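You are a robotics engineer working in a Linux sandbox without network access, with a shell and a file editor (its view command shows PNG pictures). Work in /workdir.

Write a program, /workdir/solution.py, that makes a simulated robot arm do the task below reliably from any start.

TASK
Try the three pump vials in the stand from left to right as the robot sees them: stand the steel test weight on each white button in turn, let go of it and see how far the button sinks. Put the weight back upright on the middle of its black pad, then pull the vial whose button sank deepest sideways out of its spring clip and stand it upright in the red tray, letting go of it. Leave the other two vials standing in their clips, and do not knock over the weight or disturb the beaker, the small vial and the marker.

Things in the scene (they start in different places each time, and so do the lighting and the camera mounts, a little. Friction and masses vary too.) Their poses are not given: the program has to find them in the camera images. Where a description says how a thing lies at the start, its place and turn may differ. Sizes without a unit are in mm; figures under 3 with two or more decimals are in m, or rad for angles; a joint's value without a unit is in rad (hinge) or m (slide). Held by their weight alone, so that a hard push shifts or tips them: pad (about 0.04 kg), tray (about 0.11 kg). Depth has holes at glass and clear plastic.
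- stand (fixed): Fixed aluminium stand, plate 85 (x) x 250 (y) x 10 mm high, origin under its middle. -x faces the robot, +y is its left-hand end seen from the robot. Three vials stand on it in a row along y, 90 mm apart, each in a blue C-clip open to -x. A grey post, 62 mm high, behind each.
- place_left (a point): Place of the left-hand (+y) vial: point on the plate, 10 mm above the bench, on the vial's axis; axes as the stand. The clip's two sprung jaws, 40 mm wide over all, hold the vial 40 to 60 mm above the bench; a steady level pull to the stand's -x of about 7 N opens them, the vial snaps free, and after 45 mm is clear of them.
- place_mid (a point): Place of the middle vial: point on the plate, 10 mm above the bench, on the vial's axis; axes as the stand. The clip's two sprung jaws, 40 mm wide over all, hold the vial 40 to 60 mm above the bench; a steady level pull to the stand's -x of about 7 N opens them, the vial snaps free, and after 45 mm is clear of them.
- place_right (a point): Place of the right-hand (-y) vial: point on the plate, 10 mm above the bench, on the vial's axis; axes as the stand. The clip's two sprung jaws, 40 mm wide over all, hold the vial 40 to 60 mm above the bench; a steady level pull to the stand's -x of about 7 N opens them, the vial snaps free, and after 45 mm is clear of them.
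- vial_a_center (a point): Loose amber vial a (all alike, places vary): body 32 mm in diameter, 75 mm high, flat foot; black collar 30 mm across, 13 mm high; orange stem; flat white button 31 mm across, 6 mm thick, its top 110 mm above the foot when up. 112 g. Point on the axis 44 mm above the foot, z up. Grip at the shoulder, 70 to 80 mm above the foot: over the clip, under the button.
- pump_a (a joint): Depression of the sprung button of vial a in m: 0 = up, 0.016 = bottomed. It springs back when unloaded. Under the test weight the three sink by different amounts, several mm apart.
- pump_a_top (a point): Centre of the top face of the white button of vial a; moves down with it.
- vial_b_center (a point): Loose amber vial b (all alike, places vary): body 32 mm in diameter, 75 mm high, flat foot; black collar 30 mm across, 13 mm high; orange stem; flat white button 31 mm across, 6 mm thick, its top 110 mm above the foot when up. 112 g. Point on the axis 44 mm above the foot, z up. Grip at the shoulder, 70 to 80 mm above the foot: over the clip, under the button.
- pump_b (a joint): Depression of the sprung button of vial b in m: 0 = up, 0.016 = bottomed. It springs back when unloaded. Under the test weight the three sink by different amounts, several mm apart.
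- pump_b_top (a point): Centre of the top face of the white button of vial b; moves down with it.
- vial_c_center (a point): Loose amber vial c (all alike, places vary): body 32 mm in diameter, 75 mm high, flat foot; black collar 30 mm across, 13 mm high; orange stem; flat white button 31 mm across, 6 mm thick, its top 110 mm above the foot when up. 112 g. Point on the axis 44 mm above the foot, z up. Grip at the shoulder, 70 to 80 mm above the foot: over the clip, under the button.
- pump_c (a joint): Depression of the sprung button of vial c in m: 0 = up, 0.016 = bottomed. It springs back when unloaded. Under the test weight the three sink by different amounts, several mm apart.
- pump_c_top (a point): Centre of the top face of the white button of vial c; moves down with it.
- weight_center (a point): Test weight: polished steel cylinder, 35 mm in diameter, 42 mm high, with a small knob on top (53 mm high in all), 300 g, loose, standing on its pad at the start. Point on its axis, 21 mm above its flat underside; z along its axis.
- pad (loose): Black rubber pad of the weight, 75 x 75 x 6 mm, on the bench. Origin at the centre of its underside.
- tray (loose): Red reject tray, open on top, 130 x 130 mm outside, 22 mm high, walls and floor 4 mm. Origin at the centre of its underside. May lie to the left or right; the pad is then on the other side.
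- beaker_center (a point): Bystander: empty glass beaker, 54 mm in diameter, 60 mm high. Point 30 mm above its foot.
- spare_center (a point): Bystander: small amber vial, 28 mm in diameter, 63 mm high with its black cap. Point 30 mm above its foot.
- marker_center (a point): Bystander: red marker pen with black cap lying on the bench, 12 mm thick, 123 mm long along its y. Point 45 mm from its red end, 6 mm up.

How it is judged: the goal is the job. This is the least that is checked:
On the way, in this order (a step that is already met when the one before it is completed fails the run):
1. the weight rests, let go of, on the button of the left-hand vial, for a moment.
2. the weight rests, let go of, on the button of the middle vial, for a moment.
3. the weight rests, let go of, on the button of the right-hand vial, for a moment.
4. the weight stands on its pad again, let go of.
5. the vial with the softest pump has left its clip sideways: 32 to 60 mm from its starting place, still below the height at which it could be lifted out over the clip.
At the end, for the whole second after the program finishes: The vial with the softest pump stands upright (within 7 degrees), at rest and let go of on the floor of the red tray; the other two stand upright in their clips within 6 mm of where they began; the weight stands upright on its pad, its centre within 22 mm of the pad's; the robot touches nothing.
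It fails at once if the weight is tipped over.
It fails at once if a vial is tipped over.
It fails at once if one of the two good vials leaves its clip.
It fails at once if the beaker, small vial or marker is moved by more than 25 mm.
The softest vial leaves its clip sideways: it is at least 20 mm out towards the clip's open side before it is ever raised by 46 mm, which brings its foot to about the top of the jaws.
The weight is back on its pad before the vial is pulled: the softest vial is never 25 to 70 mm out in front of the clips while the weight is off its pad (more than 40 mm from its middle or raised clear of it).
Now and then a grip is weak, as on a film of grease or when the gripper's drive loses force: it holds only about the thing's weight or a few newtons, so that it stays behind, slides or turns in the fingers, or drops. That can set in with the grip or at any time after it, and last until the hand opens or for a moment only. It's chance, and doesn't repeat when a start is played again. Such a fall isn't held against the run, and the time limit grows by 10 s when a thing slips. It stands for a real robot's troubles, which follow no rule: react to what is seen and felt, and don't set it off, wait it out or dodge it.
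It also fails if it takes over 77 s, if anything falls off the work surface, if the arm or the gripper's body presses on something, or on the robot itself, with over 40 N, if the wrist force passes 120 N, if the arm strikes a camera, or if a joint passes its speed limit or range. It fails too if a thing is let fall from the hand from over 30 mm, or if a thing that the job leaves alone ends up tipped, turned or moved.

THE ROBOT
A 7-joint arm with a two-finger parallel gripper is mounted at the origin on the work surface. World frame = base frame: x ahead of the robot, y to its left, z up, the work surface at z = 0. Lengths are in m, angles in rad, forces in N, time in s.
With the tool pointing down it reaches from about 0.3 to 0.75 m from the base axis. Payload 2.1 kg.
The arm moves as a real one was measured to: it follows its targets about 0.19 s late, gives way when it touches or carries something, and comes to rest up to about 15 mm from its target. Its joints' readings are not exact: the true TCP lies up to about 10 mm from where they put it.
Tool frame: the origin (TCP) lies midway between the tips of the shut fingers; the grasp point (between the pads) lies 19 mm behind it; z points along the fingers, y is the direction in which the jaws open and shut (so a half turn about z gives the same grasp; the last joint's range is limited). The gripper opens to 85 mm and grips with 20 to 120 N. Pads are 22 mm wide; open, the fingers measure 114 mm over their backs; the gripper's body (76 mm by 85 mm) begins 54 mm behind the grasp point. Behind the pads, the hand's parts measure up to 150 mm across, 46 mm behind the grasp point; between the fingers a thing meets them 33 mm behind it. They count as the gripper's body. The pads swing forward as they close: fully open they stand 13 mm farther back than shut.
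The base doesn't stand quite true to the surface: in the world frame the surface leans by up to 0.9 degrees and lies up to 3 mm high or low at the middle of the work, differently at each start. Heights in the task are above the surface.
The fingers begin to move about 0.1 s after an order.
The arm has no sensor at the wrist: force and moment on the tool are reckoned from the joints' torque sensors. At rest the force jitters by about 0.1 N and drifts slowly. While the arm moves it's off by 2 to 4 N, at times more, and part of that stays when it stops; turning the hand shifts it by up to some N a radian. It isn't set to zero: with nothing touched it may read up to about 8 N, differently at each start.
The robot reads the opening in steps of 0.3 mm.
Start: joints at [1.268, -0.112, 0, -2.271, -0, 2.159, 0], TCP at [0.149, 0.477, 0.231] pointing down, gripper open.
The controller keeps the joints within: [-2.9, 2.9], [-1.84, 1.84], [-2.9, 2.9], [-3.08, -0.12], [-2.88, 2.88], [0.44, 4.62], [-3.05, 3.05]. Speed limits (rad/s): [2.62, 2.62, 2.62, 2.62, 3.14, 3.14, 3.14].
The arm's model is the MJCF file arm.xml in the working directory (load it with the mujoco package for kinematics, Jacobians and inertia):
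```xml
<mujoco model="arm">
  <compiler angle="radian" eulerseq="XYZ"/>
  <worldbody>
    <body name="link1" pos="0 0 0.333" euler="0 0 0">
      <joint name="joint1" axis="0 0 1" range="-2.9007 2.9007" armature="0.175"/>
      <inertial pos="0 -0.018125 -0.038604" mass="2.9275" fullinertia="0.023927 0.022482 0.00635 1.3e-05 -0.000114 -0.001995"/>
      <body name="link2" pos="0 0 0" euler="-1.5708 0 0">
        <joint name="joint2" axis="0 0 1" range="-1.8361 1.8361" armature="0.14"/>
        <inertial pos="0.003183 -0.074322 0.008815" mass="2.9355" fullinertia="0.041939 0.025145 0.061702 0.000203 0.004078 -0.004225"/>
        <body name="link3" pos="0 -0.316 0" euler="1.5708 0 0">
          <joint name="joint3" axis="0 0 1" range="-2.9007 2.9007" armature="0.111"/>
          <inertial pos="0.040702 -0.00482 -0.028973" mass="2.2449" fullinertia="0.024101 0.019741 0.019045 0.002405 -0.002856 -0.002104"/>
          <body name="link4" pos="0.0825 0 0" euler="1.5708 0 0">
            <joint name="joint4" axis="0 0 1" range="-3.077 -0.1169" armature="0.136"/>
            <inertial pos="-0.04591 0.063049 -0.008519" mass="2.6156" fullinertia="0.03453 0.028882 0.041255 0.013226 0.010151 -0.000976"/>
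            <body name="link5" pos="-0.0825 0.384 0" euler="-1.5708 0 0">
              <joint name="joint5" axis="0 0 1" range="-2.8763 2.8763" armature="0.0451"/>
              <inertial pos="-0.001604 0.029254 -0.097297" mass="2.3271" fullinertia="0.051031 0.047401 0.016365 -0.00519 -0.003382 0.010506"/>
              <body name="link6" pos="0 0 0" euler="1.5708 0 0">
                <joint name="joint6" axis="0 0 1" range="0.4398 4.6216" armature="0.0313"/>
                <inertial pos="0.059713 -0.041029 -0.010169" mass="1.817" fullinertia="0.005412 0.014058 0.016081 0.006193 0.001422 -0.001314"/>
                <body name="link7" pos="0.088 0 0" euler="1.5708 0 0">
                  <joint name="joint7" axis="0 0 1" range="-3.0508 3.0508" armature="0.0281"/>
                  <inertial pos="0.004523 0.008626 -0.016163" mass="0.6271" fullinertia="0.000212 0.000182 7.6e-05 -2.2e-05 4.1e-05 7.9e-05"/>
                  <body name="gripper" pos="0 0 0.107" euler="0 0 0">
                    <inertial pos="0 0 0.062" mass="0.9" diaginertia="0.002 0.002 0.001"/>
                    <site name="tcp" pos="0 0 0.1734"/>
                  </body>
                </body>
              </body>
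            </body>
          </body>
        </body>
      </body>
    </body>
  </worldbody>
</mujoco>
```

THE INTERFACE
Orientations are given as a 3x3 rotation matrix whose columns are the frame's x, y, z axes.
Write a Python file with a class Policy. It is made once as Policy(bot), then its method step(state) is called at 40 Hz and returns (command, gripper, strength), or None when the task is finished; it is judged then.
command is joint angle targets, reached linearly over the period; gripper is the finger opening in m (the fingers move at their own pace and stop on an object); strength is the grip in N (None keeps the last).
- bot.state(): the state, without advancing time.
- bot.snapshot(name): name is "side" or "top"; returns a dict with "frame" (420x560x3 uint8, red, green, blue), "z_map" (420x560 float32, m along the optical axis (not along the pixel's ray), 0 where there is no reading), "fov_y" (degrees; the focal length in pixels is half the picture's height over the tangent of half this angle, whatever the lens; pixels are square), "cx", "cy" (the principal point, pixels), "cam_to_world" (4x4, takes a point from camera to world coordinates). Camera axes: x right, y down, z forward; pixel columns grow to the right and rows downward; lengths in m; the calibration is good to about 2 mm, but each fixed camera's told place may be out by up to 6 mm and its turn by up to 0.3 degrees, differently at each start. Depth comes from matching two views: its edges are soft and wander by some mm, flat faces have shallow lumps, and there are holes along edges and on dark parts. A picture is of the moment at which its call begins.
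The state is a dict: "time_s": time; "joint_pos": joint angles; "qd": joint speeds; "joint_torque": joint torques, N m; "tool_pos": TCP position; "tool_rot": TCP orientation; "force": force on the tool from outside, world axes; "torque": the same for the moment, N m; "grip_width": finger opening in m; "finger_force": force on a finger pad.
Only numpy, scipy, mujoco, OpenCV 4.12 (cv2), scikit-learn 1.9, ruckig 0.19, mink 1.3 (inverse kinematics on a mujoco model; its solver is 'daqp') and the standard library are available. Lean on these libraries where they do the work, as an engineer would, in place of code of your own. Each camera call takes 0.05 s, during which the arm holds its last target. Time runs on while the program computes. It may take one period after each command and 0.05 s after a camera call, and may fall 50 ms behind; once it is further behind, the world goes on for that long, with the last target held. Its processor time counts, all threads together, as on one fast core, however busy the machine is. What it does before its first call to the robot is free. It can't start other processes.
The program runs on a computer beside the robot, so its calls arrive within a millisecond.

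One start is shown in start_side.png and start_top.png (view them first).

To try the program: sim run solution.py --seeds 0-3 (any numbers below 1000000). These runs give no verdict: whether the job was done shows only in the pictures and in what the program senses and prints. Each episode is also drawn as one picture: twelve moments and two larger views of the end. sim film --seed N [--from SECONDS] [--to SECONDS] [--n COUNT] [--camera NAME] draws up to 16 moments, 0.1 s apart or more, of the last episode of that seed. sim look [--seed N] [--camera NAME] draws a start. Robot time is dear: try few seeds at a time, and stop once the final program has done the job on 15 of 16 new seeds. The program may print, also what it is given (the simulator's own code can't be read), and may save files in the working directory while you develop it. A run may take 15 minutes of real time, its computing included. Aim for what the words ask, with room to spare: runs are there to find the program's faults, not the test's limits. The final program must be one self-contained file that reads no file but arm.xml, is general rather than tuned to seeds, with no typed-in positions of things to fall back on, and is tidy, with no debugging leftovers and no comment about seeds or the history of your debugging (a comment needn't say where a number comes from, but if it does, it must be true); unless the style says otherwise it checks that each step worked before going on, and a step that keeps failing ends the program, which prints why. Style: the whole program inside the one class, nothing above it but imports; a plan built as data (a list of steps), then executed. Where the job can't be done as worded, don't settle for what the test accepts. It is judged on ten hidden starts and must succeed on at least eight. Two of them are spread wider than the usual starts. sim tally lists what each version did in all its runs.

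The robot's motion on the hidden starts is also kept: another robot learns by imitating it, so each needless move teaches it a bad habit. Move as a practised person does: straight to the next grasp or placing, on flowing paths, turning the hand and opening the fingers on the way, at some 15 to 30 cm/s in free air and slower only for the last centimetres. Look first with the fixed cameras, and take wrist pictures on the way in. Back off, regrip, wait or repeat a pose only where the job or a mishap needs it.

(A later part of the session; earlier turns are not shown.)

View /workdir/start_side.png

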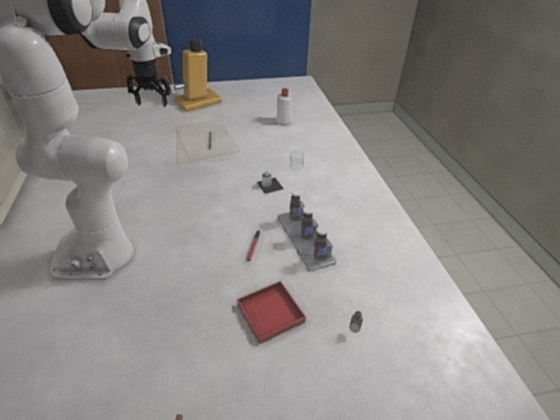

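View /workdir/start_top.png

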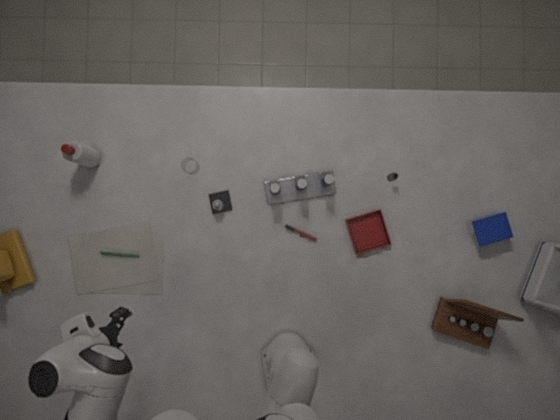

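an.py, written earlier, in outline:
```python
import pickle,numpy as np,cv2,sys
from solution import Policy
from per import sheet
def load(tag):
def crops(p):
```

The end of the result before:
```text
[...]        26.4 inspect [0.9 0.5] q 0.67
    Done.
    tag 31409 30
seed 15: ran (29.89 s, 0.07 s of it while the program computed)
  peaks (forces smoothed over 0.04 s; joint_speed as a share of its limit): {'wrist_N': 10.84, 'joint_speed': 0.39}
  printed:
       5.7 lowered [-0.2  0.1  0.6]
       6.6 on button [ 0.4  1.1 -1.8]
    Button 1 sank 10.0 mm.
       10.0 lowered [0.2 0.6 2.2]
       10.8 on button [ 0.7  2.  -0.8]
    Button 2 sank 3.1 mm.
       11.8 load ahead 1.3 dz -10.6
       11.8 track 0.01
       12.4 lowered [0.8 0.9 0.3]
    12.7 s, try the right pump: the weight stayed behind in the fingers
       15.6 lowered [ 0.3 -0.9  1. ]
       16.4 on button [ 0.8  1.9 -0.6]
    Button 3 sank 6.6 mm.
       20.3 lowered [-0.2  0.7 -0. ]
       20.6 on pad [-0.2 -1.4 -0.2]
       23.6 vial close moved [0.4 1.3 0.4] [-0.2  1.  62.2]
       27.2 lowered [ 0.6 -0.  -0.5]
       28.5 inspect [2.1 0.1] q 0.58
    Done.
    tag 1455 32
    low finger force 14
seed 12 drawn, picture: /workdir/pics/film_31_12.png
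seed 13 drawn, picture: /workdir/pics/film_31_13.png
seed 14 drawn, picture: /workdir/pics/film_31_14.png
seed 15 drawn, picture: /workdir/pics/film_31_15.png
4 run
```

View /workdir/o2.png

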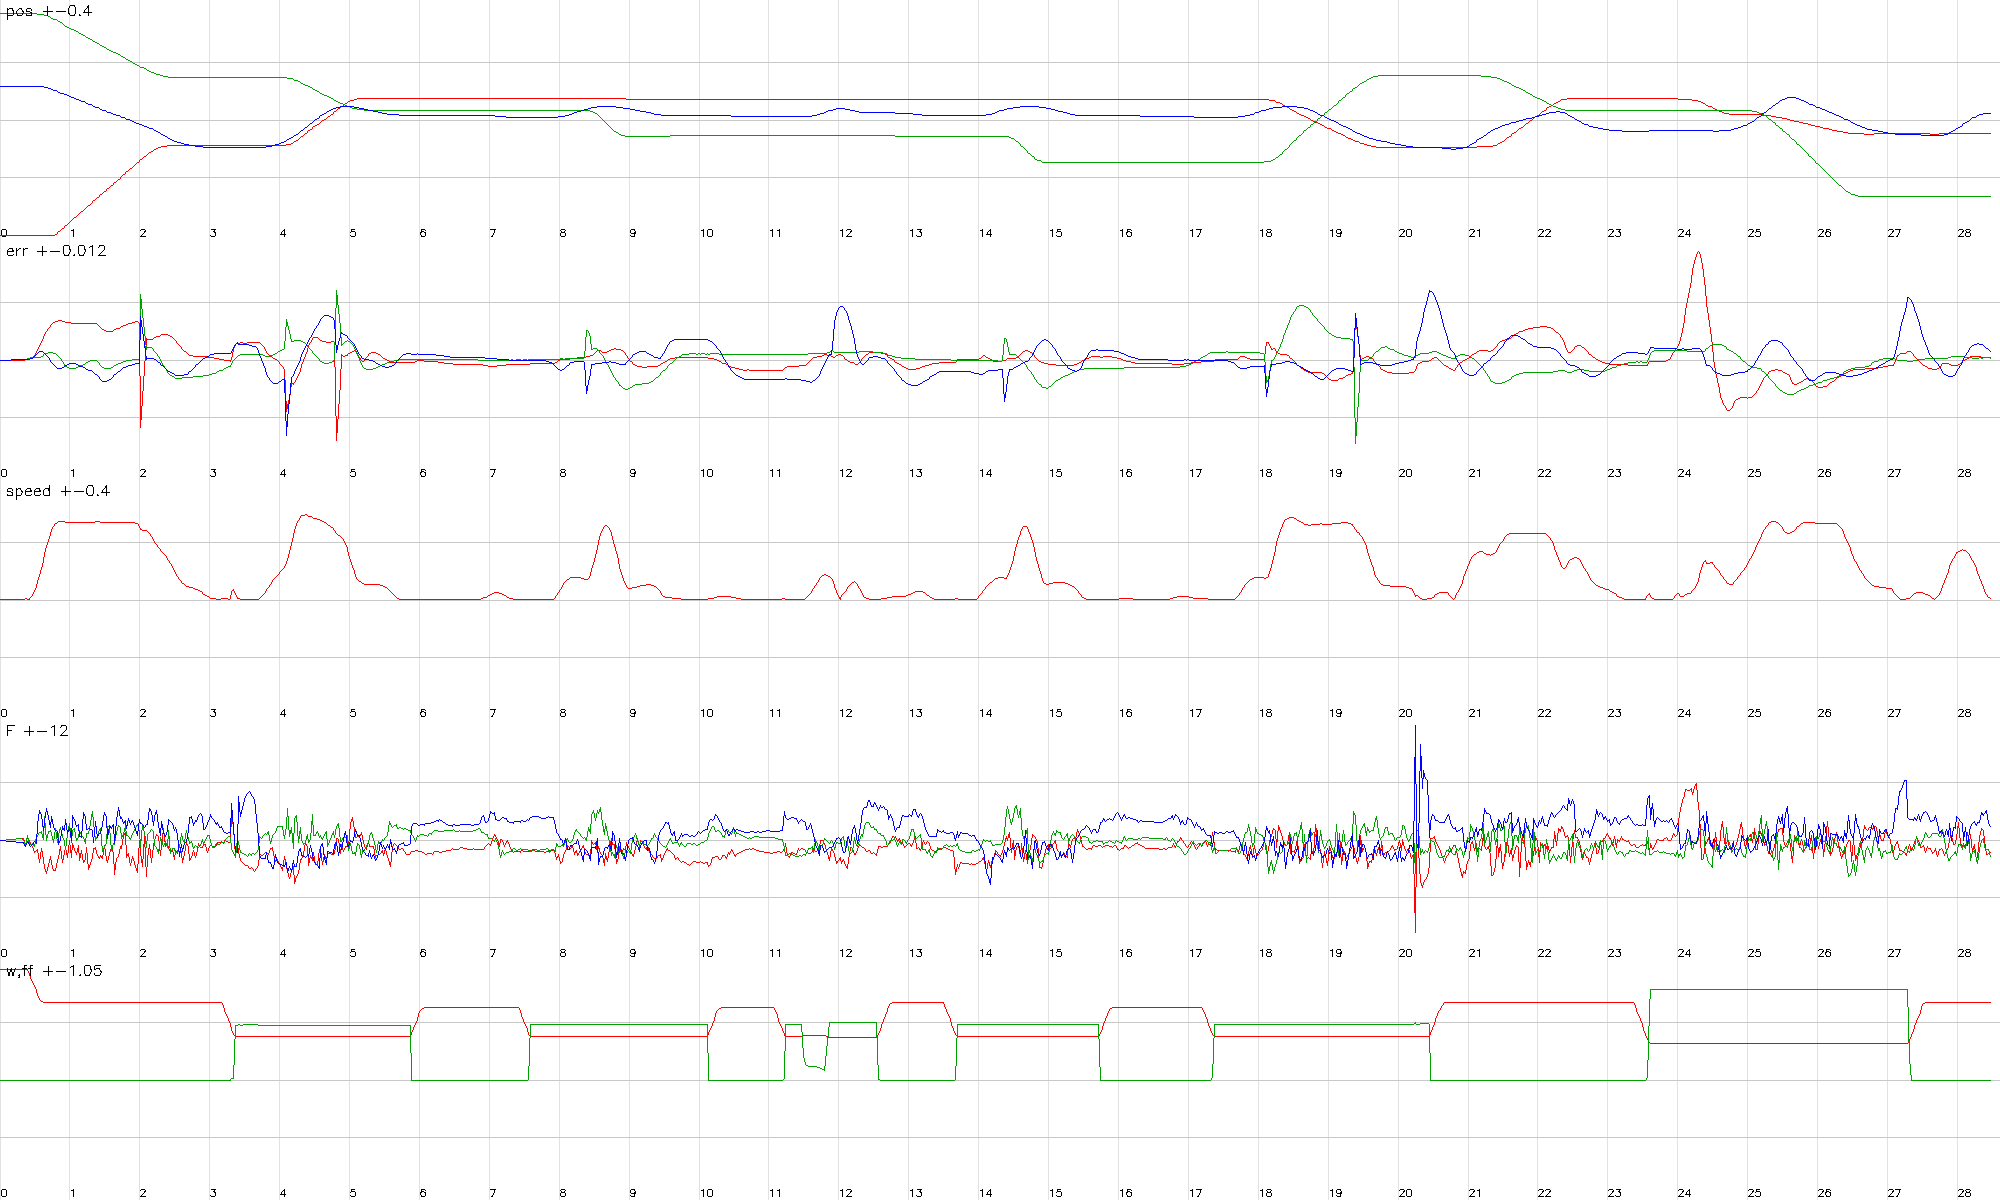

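```bash
cd /workdir; python an.py 49877 | cut -c1-110; cat > ff.py <<'E'
from an import *
for tag in sys.argv[1:]:
    p=load(tag);L=p.log;I=[i for i,l in enumerate(L[:-1]) if l[1][1]==0 and l[0]['finger_force']<.7*l[1][2] and any(a[0]['finger_force']>.7*l[1][2] for a in L[max(0,i-25):i])]
    print(tag)
    if I:
      for l in L[I[0]-2:I[-1]+4][:70]: print('  %.2f'%l[0]['time_s'],l[0]['tool_pos']*1e3,'%.1f %.1f'%(l[0]['grip_width']*1e3,l[0]['finger_force']),l[0]['force'])
E
python ff.py 21683 1455
```

View /workdir/o.png

View /workdir/pics/film_31_13.png

```text
0.00 ['survey', 'main'] [0. 0. 0.] [149.5 477.6 232.1] 0.08552599999999999 0.0
0.05 ['survey', 'main'] [0. 0. 0.] [149.5 477.6 232.1] 0.08552599999999999 0.0
0.10 ['survey', 'main'] [0. 0. 0.] [149.5 477.6 232.1] 0.08552599999999999 0.0
0.15 ['survey', 'main'] [0. 0. 0.] [149.5 477.6 232.1] 0.08552599999999999 0.0
2.11 ['sight_hand', 'reach'] [0. 0. 0.] [477.4 286.9 110.3] 0.059982999999999995 0.0
3.66 ['carry_weight', 'try_pump'] [-5.7  6.  -5.3] [549.2 239.4  22.3] 0.033579 61.35072112083435
4.18 ['sight_hand', 'sight_load'] [-5.7  6.  -5.3] [548.9 241.   33.9] 0.033579 60.09958505630493
4.78 ['sight_hand', 'sight_load'] [-6.1  4.8 -4.8] [546.8 174.6 140.8] 0.033579 60.095722675323486
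6.86 ['try_pump', 'main'] [-4.5  5.8 -4.3] [537.5  94.5 129.7] 0.055964999999999994 0.0
6.91 ['try_pump', 'main'] [-4.5  5.8 -4.3] [537.5  94.5 129.5] 0.055964999999999994 0.0
7.16 ['try_pump', 'main'] [-4.5  5.8 -4.3] [537.4  94.5 129.3] 0.055964999999999994 0.0
7.21 ['try_pump', 'main'] [-4.5  5.8 -4.3] [537.4  94.5 129.3] 0.055964999999999994 0.0
8.23 ['carry_weight', 'try_pump'] [-4.5  5.8 -4.3] [540.  102.8 128.4] 0.033579 61.08367681503296
8.76 ['sight_hand', 'sight_load'] [-4.5  5.8 -4.3] [540.9 103.  142.5] 0.033579 61.04904055595398
10.66 ['try_pump', 'main'] [-4.2  4.7 -3.6] [518.8  13.8 130.2] 0.055964999999999994 0.0
10.71 ['try_pump', 'main'] [-4.2  4.7 -3.6] [518.9  13.8 130.2] 0.055964999999999994 0.0
10.98 ['try_pump', 'main'] [-4.2  4.7 -3.6] [518.8  13.8 130.2] 0.055964999999999994 0.0
11.03 ['try_pump', 'main'] [-4.2  4.7 -3.6] [518.8  13.8 130.2] 0.055964999999999994 0.0
12.11 ['carry_weight', 'try_pump'] [-4.2  4.7 -3.6] [518.3  11.  120.8] 0.033579 61.04869365692139
12.71 ['sight_hand', 'sight_load'] [-4.2  4.7 -3.6] [518.4  11.  142.1] 0.033579 61.03732466697693
14.61 ['try_pump', 'main'] [-3.3  4.1 -2.6] [497.1 -77.8 129.6] 0.055964999999999994 0.0
14.66 ['try_pump', 'main'] [-3.3  4.1 -2.6] [497.1 -77.8 129.6] 0.055964999999999994 0.0
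14.91 ['try_pump', 'main'] [-3.3  4.1 -2.6] [497.  -77.8 129.4] 0.055964999999999994 0.0
14.96 ['try_pump', 'main'] [-3.3  4.1 -2.6] [497.  -77.8 129.4] 0.055964999999999994 0.0
15.96 ['carry_weight', 'return_weight'] [-3.3  4.1 -2.6] [496.7 -78.1 124.1] 0.033579 61.04599714279175
16.51 ['sight_hand', 'sight_load'] [-3.3  4.1 -2.6] [496.5 -78.1 140.8] 0.033579 61.151171922683716
17.81 ['sight_hand', 'sight_load'] [-2.3  5.5 -3.2] [543.6 188.6 121.4] 0.033579 61.1504065990448
19.16 ['return_weight', 'main'] [-4.9  5.8 -4.6] [553.3 229.9  16.5] 0.054243 0.0
27.53 ['inspect', 'main'] [-4.2  4.7 -3.6] [ 596.1 -337.1  141.3] 0.059982999999999995 0.0
27.58 ['inspect', 'main'] [-4.2  4.7 -3.6] [ 596.  -337.1  141.3] 0.059982999999999995 0.0
21683
  9.62 [604.5 178.8 129.4] 56.0 0.0 [1.4 1.3 1. ]
  9.65 [604.5 178.8 129.4] 56.0 0.0 [1.3 1.2 0.9]
  9.68 [604.5 178.8 129.4] 56.0 0.0 [1.4 1.2 1. ]
  9.80 [604.5 178.8 129.4] 56.0 0.0 [1.2 1.1 1. ]
  9.82 [604.5 178.8 129.4] 56.0 0.0 [1.3 1.1 0.9]
  9.85 [604.5 178.8 129.4] 56.0 0.0 [1.3 1.1 1. ]
  9.88 [604.5 178.8 129.4] 56.0 0.0 [1.3 1.1 1. ]
  9.90 [604.5 178.8 129.4] 53.7 0.0 [1.2 1.1 0.8]
  9.93 [604.5 178.8 129.4] 50.2 0.0 [1.3 1.2 0.8]
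  9.95 [604.5 178.8 129.4] 46.5 0.0 [1.1 1.2 0.9]
  9.97 [604.5 178.8 129.4] 42.8 0.0 [1.2 1.4 0.8]
  10.00 [604.5 178.8 129.4] 39.0 0.0 [1.2 1.3 0.8]
  10.03 [604.6 178.8 129.4] 35.3 4.0 [-0.2  1.6  4.2]
  10.05 [604.7 178.8 129.4] 33.6 61.2 [1.8 0.5 0.6]
  10.07 [604.8 178.8 129.4] 33.6 61.1 [1.4 1.  0.3]
  10.10 [604.8 178.8 129.4] 33.6 61.1 [ 1.1  1.1 -0.2]
  10.12 [604.8 178.8 129.4] 33.6 61.1 [ 1.3  1.2 -0.1]
  10.20 [604.8 178.8 129.4] 33.6 61.1 [ 1.3  1.6 -0.4]
  10.22 [604.8 178.8 129.4] 33.6 61.1 [ 1.5  1.8 -0.2]
  10.25 [604.8 178.8 129.4] 33.6 61.1 [ 1.4  1.8 -0.6]
  10.28 [604.8 178.8 129.4] 33.6 61.1 [ 1.4  1.8 -0.8]
  10.30 [604.8 178.8 129.4] 33.6 61.1 [ 1.6  1.9 -0.5]
  10.32 [604.8 178.8 129.4] 33.6 61.1 [ 1.8  1.8 -0.7]
  10.35 [604.8 178.8 129.5] 33.6 61.1 [ 1.2  1.9 -1. ]
  10.38 [604.9 178.8 129.6] 33.6 61.1 [ 1.1  1.8 -0.9]
  10.40 [605.  178.9 130. ] 33.6 61.1 [ 1.5  1.3 -1. ]
  10.43 [605.1 178.9 130.6] 33.6 61.1 [ 1.1  2.1 -1.8]
  10.45 [605.2 179.  131.5] 33.6 61.1 [ 1.   2.2 -3.1]
  10.47 [605.2 179.  132.5] 33.6 61.0 [ 1.2  1.7 -4. ]
  10.50 [605.2 179.  133.8] 33.6 61.0 [ 0.8  1.8 -4.6]
  10.53 [605.2 179.  135.2] 33.6 61.0 [ 0.4  1.7 -3.6]
  10.55 [605.1 179.1 136.8] 33.6 61.0 [ 0.3  1.9 -3.7]
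  10.57 [605.1 179.2 138.5] 33.6 61.0 [ 1.3  2.3 -4.4]
  10.60 [605.1 179.3 140.3] 33.6 61.0 [ 1.1  3.2 -4. ]
  10.62 [605.1 179.3 142.2] 33.6 61.0 [ 1.   3.6 -4.2]
  10.70 [605.3 179.2 148.1] 33.6 61.0 [-0.6  3.6 -2.6]
  10.72 [605.4 179.  150.1] 33.6 61.0 [ 0.4  2.2 -3.9]
  10.75 [605.7 178.5 151.9] 33.6 61.0 [-0.3  0.9 -2.2]
  10.78 [606.  177.8 153.7] 33.6 61.0 [-1.   3.5 -3.1]
  10.80 [606.4 176.6 155.2] 33.6 61.0 [ 0.9  3.5 -3.9]
  10.82 [607.  174.8 156.7] 33.6 61.0 [-0.1  4.  -2.4]
  10.85 [607.8 172.3 157.9] 33.6 61.0 [-0.5  2.8 -3.4]
  10.88 [608.8 169.1 159.1] 33.6 61.0 [-0.1  3.4 -2.3]
  10.90 [610.  165.3 160. ] 33.6 61.0 [-1.6  5.  -3.8]
  10.93 [611.5 160.9 160.8] 33.6 61.0 [ 0.7  3.2 -3.4]
  10.95 [613.2 155.8 161.4] 33.6 61.0 [ 1.   4.1 -3.7]
  10.97 [614.9 150.3 162. ] 33.6 61.0 [-1.2  3.7 -2.7]
  11.00 [616.6 144.3 162.5] 33.6 61.0 [ 0.3  4.5 -4.7]
  11.03 [618.3 138.2 163. ] 33.6 61.0 [ 1.3  3.3 -3.5]
  11.05 [620.1 131.9 163.4] 33.6 61.0 [ 1.8  2.9 -3.8]
  11.07 [621.9 125.8 163.7] 33.6 61.0 [ 2.7  3.2 -5.1]
  11.10 [623.7 119.9 163.8] 33.6 61.0 [ 0.1  2.  -1.6]
  11.12 [625.4 114.4 163.8] 33.6 61.0 [-0.5  0.8 -2.9]
  11.15 [626.9 109.4 163.7] 33.6 61.0 [-0.8 -1.1 -4.5]
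  11.18 [628.2 104.9 163.4] 33.6 61.0 [ 2.1  0.6 -4.1]
  11.20 [629.3 101.1 162.9] 33.6 61.0 [ 2.7 -0.5 -4.4]
  11.22 [630.2  97.8 162.3] 33.6 61.0 [ 1.1 -0.6 -3.7]
  11.25 [630.7  95.2 161.5] 33.6 61.0 [ 1.1  0.4 -3.6]
  11.28 [631.1  93.1 160.6] 33.6 60.9 [ 0.4  2.5 -2.1]
  11.30 [631.3  91.6 159.5] 33.6 60.9 [-0.7  1.2 -1.6]
  11.32 [631.6  90.6 158.4] 33.6 60.9 [-0.2  1.2 -1.4]
  11.35 [631.8  90.  157.3] 33.6 60.9 [-0.2  0.9 -2.3]
  11.38 [632.1  89.7 156.1] 33.6 60.9 [ 0.5  1.4 -2.7]
  11.40 [632.4  89.7 154.8] 33.6 60.9 [ 0.6  1.9 -1.5]
  11.43 [632.6  89.9 153.6] 33.6 60.9 [ 1.8  1.9 -2.2]
  11.45 [632.9  90.1 152.3] 33.6 60.9 [ 1.6  2.4 -2.1]
  11.47 [633.   90.4 151. ] 33.6 60.9 [ 0.6  2.3 -1.2]
  11.50 [633.2  90.7 149.6] 33.6 60.9 [ 1.6  1.9 -1.3]
  11.53 [633.2  91.  148.2] 33.6 60.9 [ 2.   3.9 -1.8]
  11.55 [633.3  91.3 146.8] 33.6 60.9 [ 1.9  3.8 -1.8]
1455
  11.44 [659.   53.8 127.4] 33.6 61.0 [-0.5 -2.2  1.5]
  11.47 [659.1  53.8 127.4] 33.6 61.0 [-0.2 -2.3  1.7]
  11.49 [659.1  53.8 127.4] 34.4 26.8 [-0.3 -2.2  1.5]
  11.52 [659.1  53.8 127.5] 34.4 18.1 [-0.4 -2.2  1.4]
  11.54 [659.2  53.8 127.6] 34.4 15.7 [-0.7 -2.   0.6]
  11.57 [659.3  53.8 127.8] 34.4 15.3 [-0.8 -1.5  0.7]
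  11.59 [659.6  53.9 128.3] 34.4 15.0 [-0.8 -1.5  1.2]
  11.62 [659.8  53.9 128.9] 34.4 14.8 [-0.5 -1.3  0.5]
  11.64 [659.9  53.9 129.8] 34.4 14.8 [-0.2 -1.9  0.1]
  11.67 [659.9  53.9 131. ] 34.4 14.6 [-0.5 -0.5 -1. ]
  11.69 [660.   53.9 132.4] 34.4 14.0 [-0.4 -1.  -1.4]
  11.72 [660.   53.9 134. ] 34.4 13.2 [-0.3 -1.8 -2.1]
  11.74 [660.1  53.9 135.9] 34.4 12.3 [ 0.7 -1.2 -1.1]
  11.77 [660.1  53.9 137.9] 34.4 11.5 [ 0.7 -1.1 -1.1]
  11.79 [660.2  53.9 140.1] 34.4 10.7 [ 0.3 -0.5 -1.8]
  11.87 [660.1  53.9 146.9] 33.0 62.8 [-1.5 -1.  -1.2]
  11.89 [660.   53.8 148.9] 33.0 62.8 [-0.1 -0.7 -1.2]
  11.92 [659.9  53.7 150.6] 33.0 62.8 [-0.5 -1.  -1. ]
```

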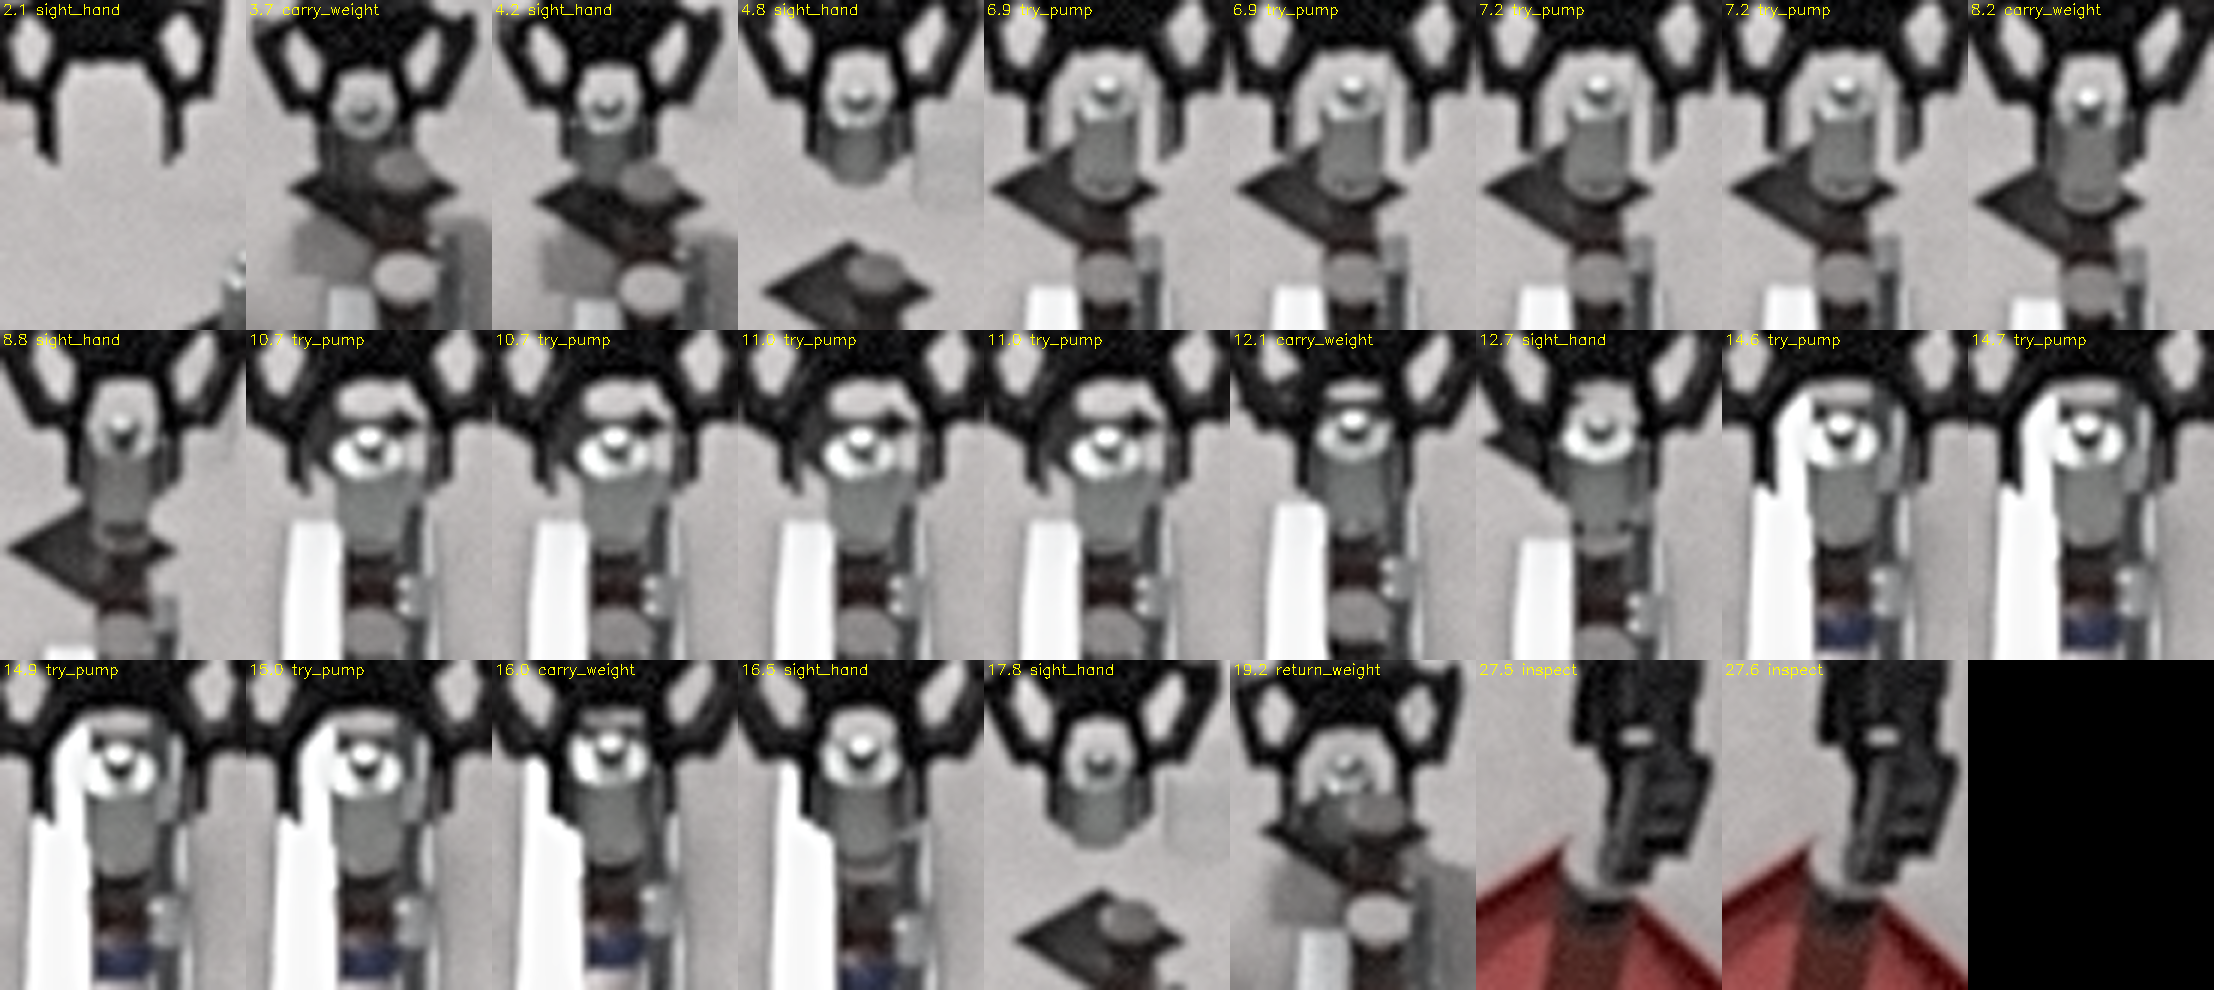

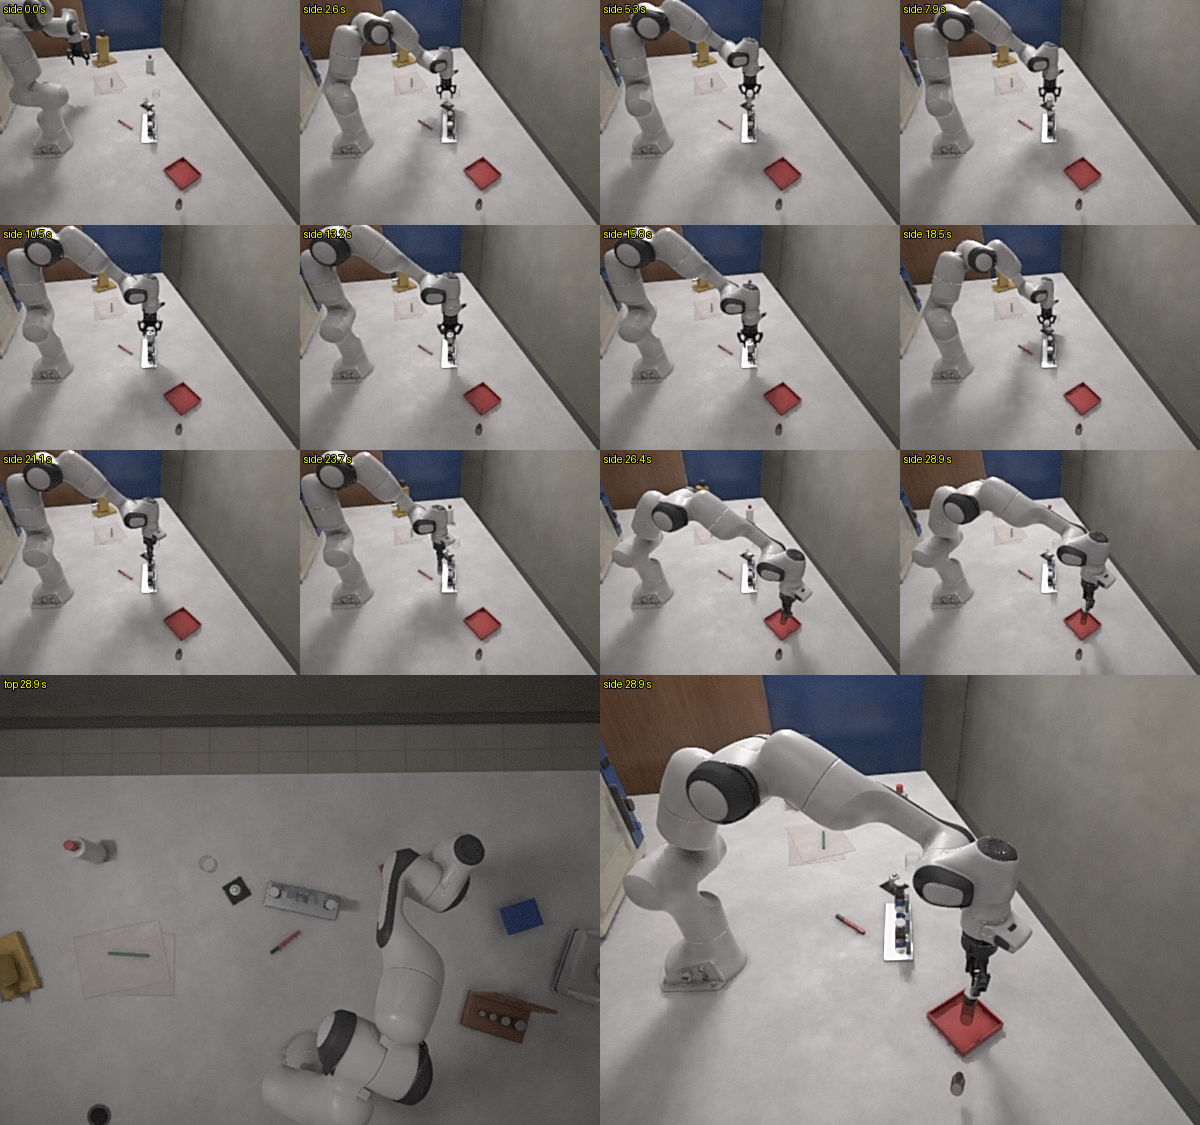

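```bash
cd /workdir; cat > ff.py <<'E'
from an import *
for tag in sys.argv[1:]:
    p=load(tag);L=p.log;I=[i for i,l in enumerate(L[:-2]) if l[1][1]==0 and 0<l[0]['finger_force']<.7*l[1][2] and 0<L[i+1][0]['finger_force']<.7*l[1][2]]
    print(tag)
    if I:
      for l in L[I[0]-2:I[-1]+6][:60]: print('  %.2f'%l[0]['time_s'],l[0]['tool_pos']*1e3,'%.1f %.1f'%(l[0]['grip_width']*1e3,l[0]['finger_force']),l[0]['force'])
E
python ff.py 21683; sim tally
```

```text
21683
  4.90 [ 497.5 -309.3   21. ] 46.8 0.0 [-0.8  3.6 -1.4]
  4.92 [ 497.5 -309.3   21. ] 43.0 0.0 [-0.7  3.6 -1.1]
  4.95 [ 497.6 -309.3   21. ] 39.3 3.7 [3.1 3.6 0.7]
  4.97 [ 498.7 -309.8   21.4] 35.6 1.2 [ 3.6  2.5 -1.1]
  5.00 [ 499.2 -310.1   21.9] 33.6 59.9 [-0.3  3.9 -2.9]
  5.03 [ 499.5 -310.2   22. ] 33.6 59.7 [ 1.   2.8 -2.9]
  5.05 [ 499.4 -310.2   21.8] 33.6 60.8 [-0.4  2.9  6.6]
  5.08 [ 499.5 -310.2   21.8] 33.6 60.2 [-0.4  3.4  0.7]
  5.15 [ 499.5 -310.2   21.8] 33.6 60.2 [-0.7  3.6  2.1]
  5.17 [ 499.5 -310.2   21.8] 33.6 60.2 [-0.7  3.6  2.4]
  5.20 [ 499.5 -310.2   21.8] 33.6 60.2 [-0.8  3.4  2.6]
  5.22 [ 499.5 -310.2   21.8] 33.6 60.2 [-0.8  3.5  2.3]
  5.25 [ 499.5 -310.2   21.8] 33.6 60.2 [-1.   3.7  2. ]
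  5.28 [ 499.5 -310.2   21.9] 33.6 60.2 [-1.2  3.8  1.9]
  5.30 [ 499.5 -310.2   21.9] 33.6 60.2 [-1.   3.8  0.5]
  5.33 [ 499.6 -310.3   21.9] 33.6 60.0 [-0.6  3.5 -1.4]
  5.35 [ 499.5 -310.2   22. ] 33.6 59.9 [ 1.3  2.6 -3.4]
  5.38 [ 499.4 -310.1   22.1] 33.6 59.8 [ 1.   2.1 -4. ]
  5.40 [ 499.1 -310.    22.4] 33.6 59.8 [ 1.2  2.3 -3.2]
  5.42 [ 498.9 -309.8   22.9] 33.6 59.8 [ 0.2  2.8 -3.5]
  5.45 [ 498.7 -309.7   23.6] 33.6 59.8 [ 0.7  2.5 -4.7]
  5.47 [ 498.5 -309.6   24.6] 33.6 59.8 [ 0.4  2.8 -3.7]
  5.50 [ 498.4 -309.5   25.8] 33.6 59.8 [ 0.7  2.7 -4.7]
  5.53 [ 498.3 -309.4   27.2] 33.6 59.8 [ 0.9  2.6 -4.1]
  5.55 [ 498.3 -309.3   28.9] 33.6 59.8 [ 1.1  1.8 -4. ]
  5.58 [ 498.4 -309.2   30.7] 33.6 59.8 [ 1.2  2.8 -4.8]
  5.60 [ 498.5 -308.9   32.7] 33.6 59.8 [ 0.8  1.6 -4.6]
  5.62 [ 498.7 -308.4   34.8] 33.6 59.8 [ 1.   2.6 -4.2]
  5.70 [ 500.  -304.7   41.4] 33.6 59.8 [ 0.3  2.  -5. ]
  5.72 [ 500.6 -302.7   43.6] 33.6 59.8 [ 0.2  3.2 -4.4]
  5.75 [ 501.3 -300.4   45.8] 33.6 59.8 [ 1.3  2.4 -4. ]
  5.78 [ 502.1 -297.5   47.9] 33.6 59.8 [-0.5 -0.6 -3. ]
  5.80 [ 502.9 -294.1   50. ] 33.6 59.8 [-0.4  0.7 -3.1]
  5.83 [ 503.8 -289.9   52. ] 33.6 59.8 [ 1.   0.2 -3.1]
  5.85 [ 504.9 -285.1   54.1] 33.6 59.8 [ 1.5  0.9 -3. ]
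  5.88 [ 506.  -279.7   56.2] 33.6 59.8 [-0.7  0.8 -3.8]
  5.90 [ 507.3 -273.8   58.2] 33.6 59.8 [-1.2  1.8 -4.1]
  5.92 [ 508.6 -267.5   60.2] 33.6 59.8 [ 2.1  2.3 -2.8]
  5.95 [ 510.  -261.    62.3] 33.6 59.8 [ 1.2  3.1 -1.9]
  5.97 [ 511.5 -254.3   64.3] 33.6 59.8 [ 2.7  3.4 -3.6]
  6.00 [ 512.9 -247.5   66.3] 33.6 59.8 [-0.5  2.7 -4.5]
  6.03 [ 514.4 -240.7   68.3] 33.6 59.8 [ 1.5  2.9 -4.6]
  6.05 [ 515.8 -233.9   70.3] 33.6 59.8 [ 3.   3.1 -3.5]
  6.08 [ 517.2 -227.2   72.2] 33.6 59.8 [ 0.6  3.  -2.1]
  6.10 [ 518.6 -220.4   74.2] 33.6 59.8 [ 1.8  2.3 -1.9]
  6.12 [ 519.9 -213.8   76.1] 33.6 59.8 [ 0.5  3.4 -3.4]
  6.15 [ 521.3 -207.2   78. ] 33.6 59.8 [-0.4  1.4 -2.9]
  6.17 [ 522.6 -200.6   80. ] 33.6 59.8 [-0.2  3.2 -3.6]
  6.20 [ 523.9 -194.1   81.9] 33.6 59.8 [ 1.5  1.8 -5.6]
  6.22 [ 525.2 -187.7   83.7] 33.6 59.8 [ 0.5  2.3 -4.4]
  6.25 [ 526.4 -181.4   85.6] 33.6 59.8 [ 0.5  2.5 -3.8]
  6.28 [ 527.7 -175.    87.5] 33.6 59.8 [ 0.8  2.1 -3.2]
  6.30 [ 528.9 -168.8   89.4] 33.6 59.8 [ 1.4  2.8 -5.1]
  6.33 [ 530.2 -162.5   91.3] 33.6 59.8 [ 0.1  0.9 -3.8]
  6.35 [ 531.4 -156.3   93.1] 33.6 59.8 [ 1.   2.4 -3.8]
  6.38 [ 532.7 -150.1   95. ] 33.6 59.8 [ 3.6  1.8 -3.7]
  6.40 [ 534.  -144.    96.9] 33.6 59.8 [ 1.3  2.9 -3.2]
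  6.42 [ 535.2 -137.8   98.8] 33.6 59.8 [ 1.8  1.4 -4.5]
  6.45 [ 536.5 -131.6  100.6] 33.6 59.8 [ 2.   2.  -3.3]
  6.47 [ 537.8 -125.4  102.5] 33.6 59.8 [ 1.4  2.9 -3.1]
version 1, grab.py: 12 runs, on seeds 0-11; peak wrist force 0 N, highest fall 0 mm, largest shift of a thing to be left alone 0 mm
version 2, explore.py: 2 runs, on seeds 1,7; peak wrist force 1 N, highest fall 0 mm, largest shift of a thing to be left alone 0 mm
version 3, calib.py: 5 runs, on seeds 2-6; peak wrist force 10 N, highest fall 0 mm, largest shift of a thing to be left alone 0 mm
version 4, dev.py: 2 runs, on seeds 3-4; peak wrist force 170 N, highest fall 0 mm, largest shift of a thing to be left alone 0 mm
version 5, dev.py: 2 runs, on seeds 3-4; peak wrist force 16 N, highest fall 0 mm, largest shift of a thing to be left alone 225 mm
version 6, dev.py: 4 runs, on seeds 0-3; peak wrist force 11 N, highest fall 9 mm, largest shift of a thing to be left alone 1 mm
version 7, dev.py: 4 runs, on seeds 12-15; peak wrist force 13 N, highest fall 1 mm, largest shift of a thing to be left alone 1 mm
The program as it stands hasn't run.
```

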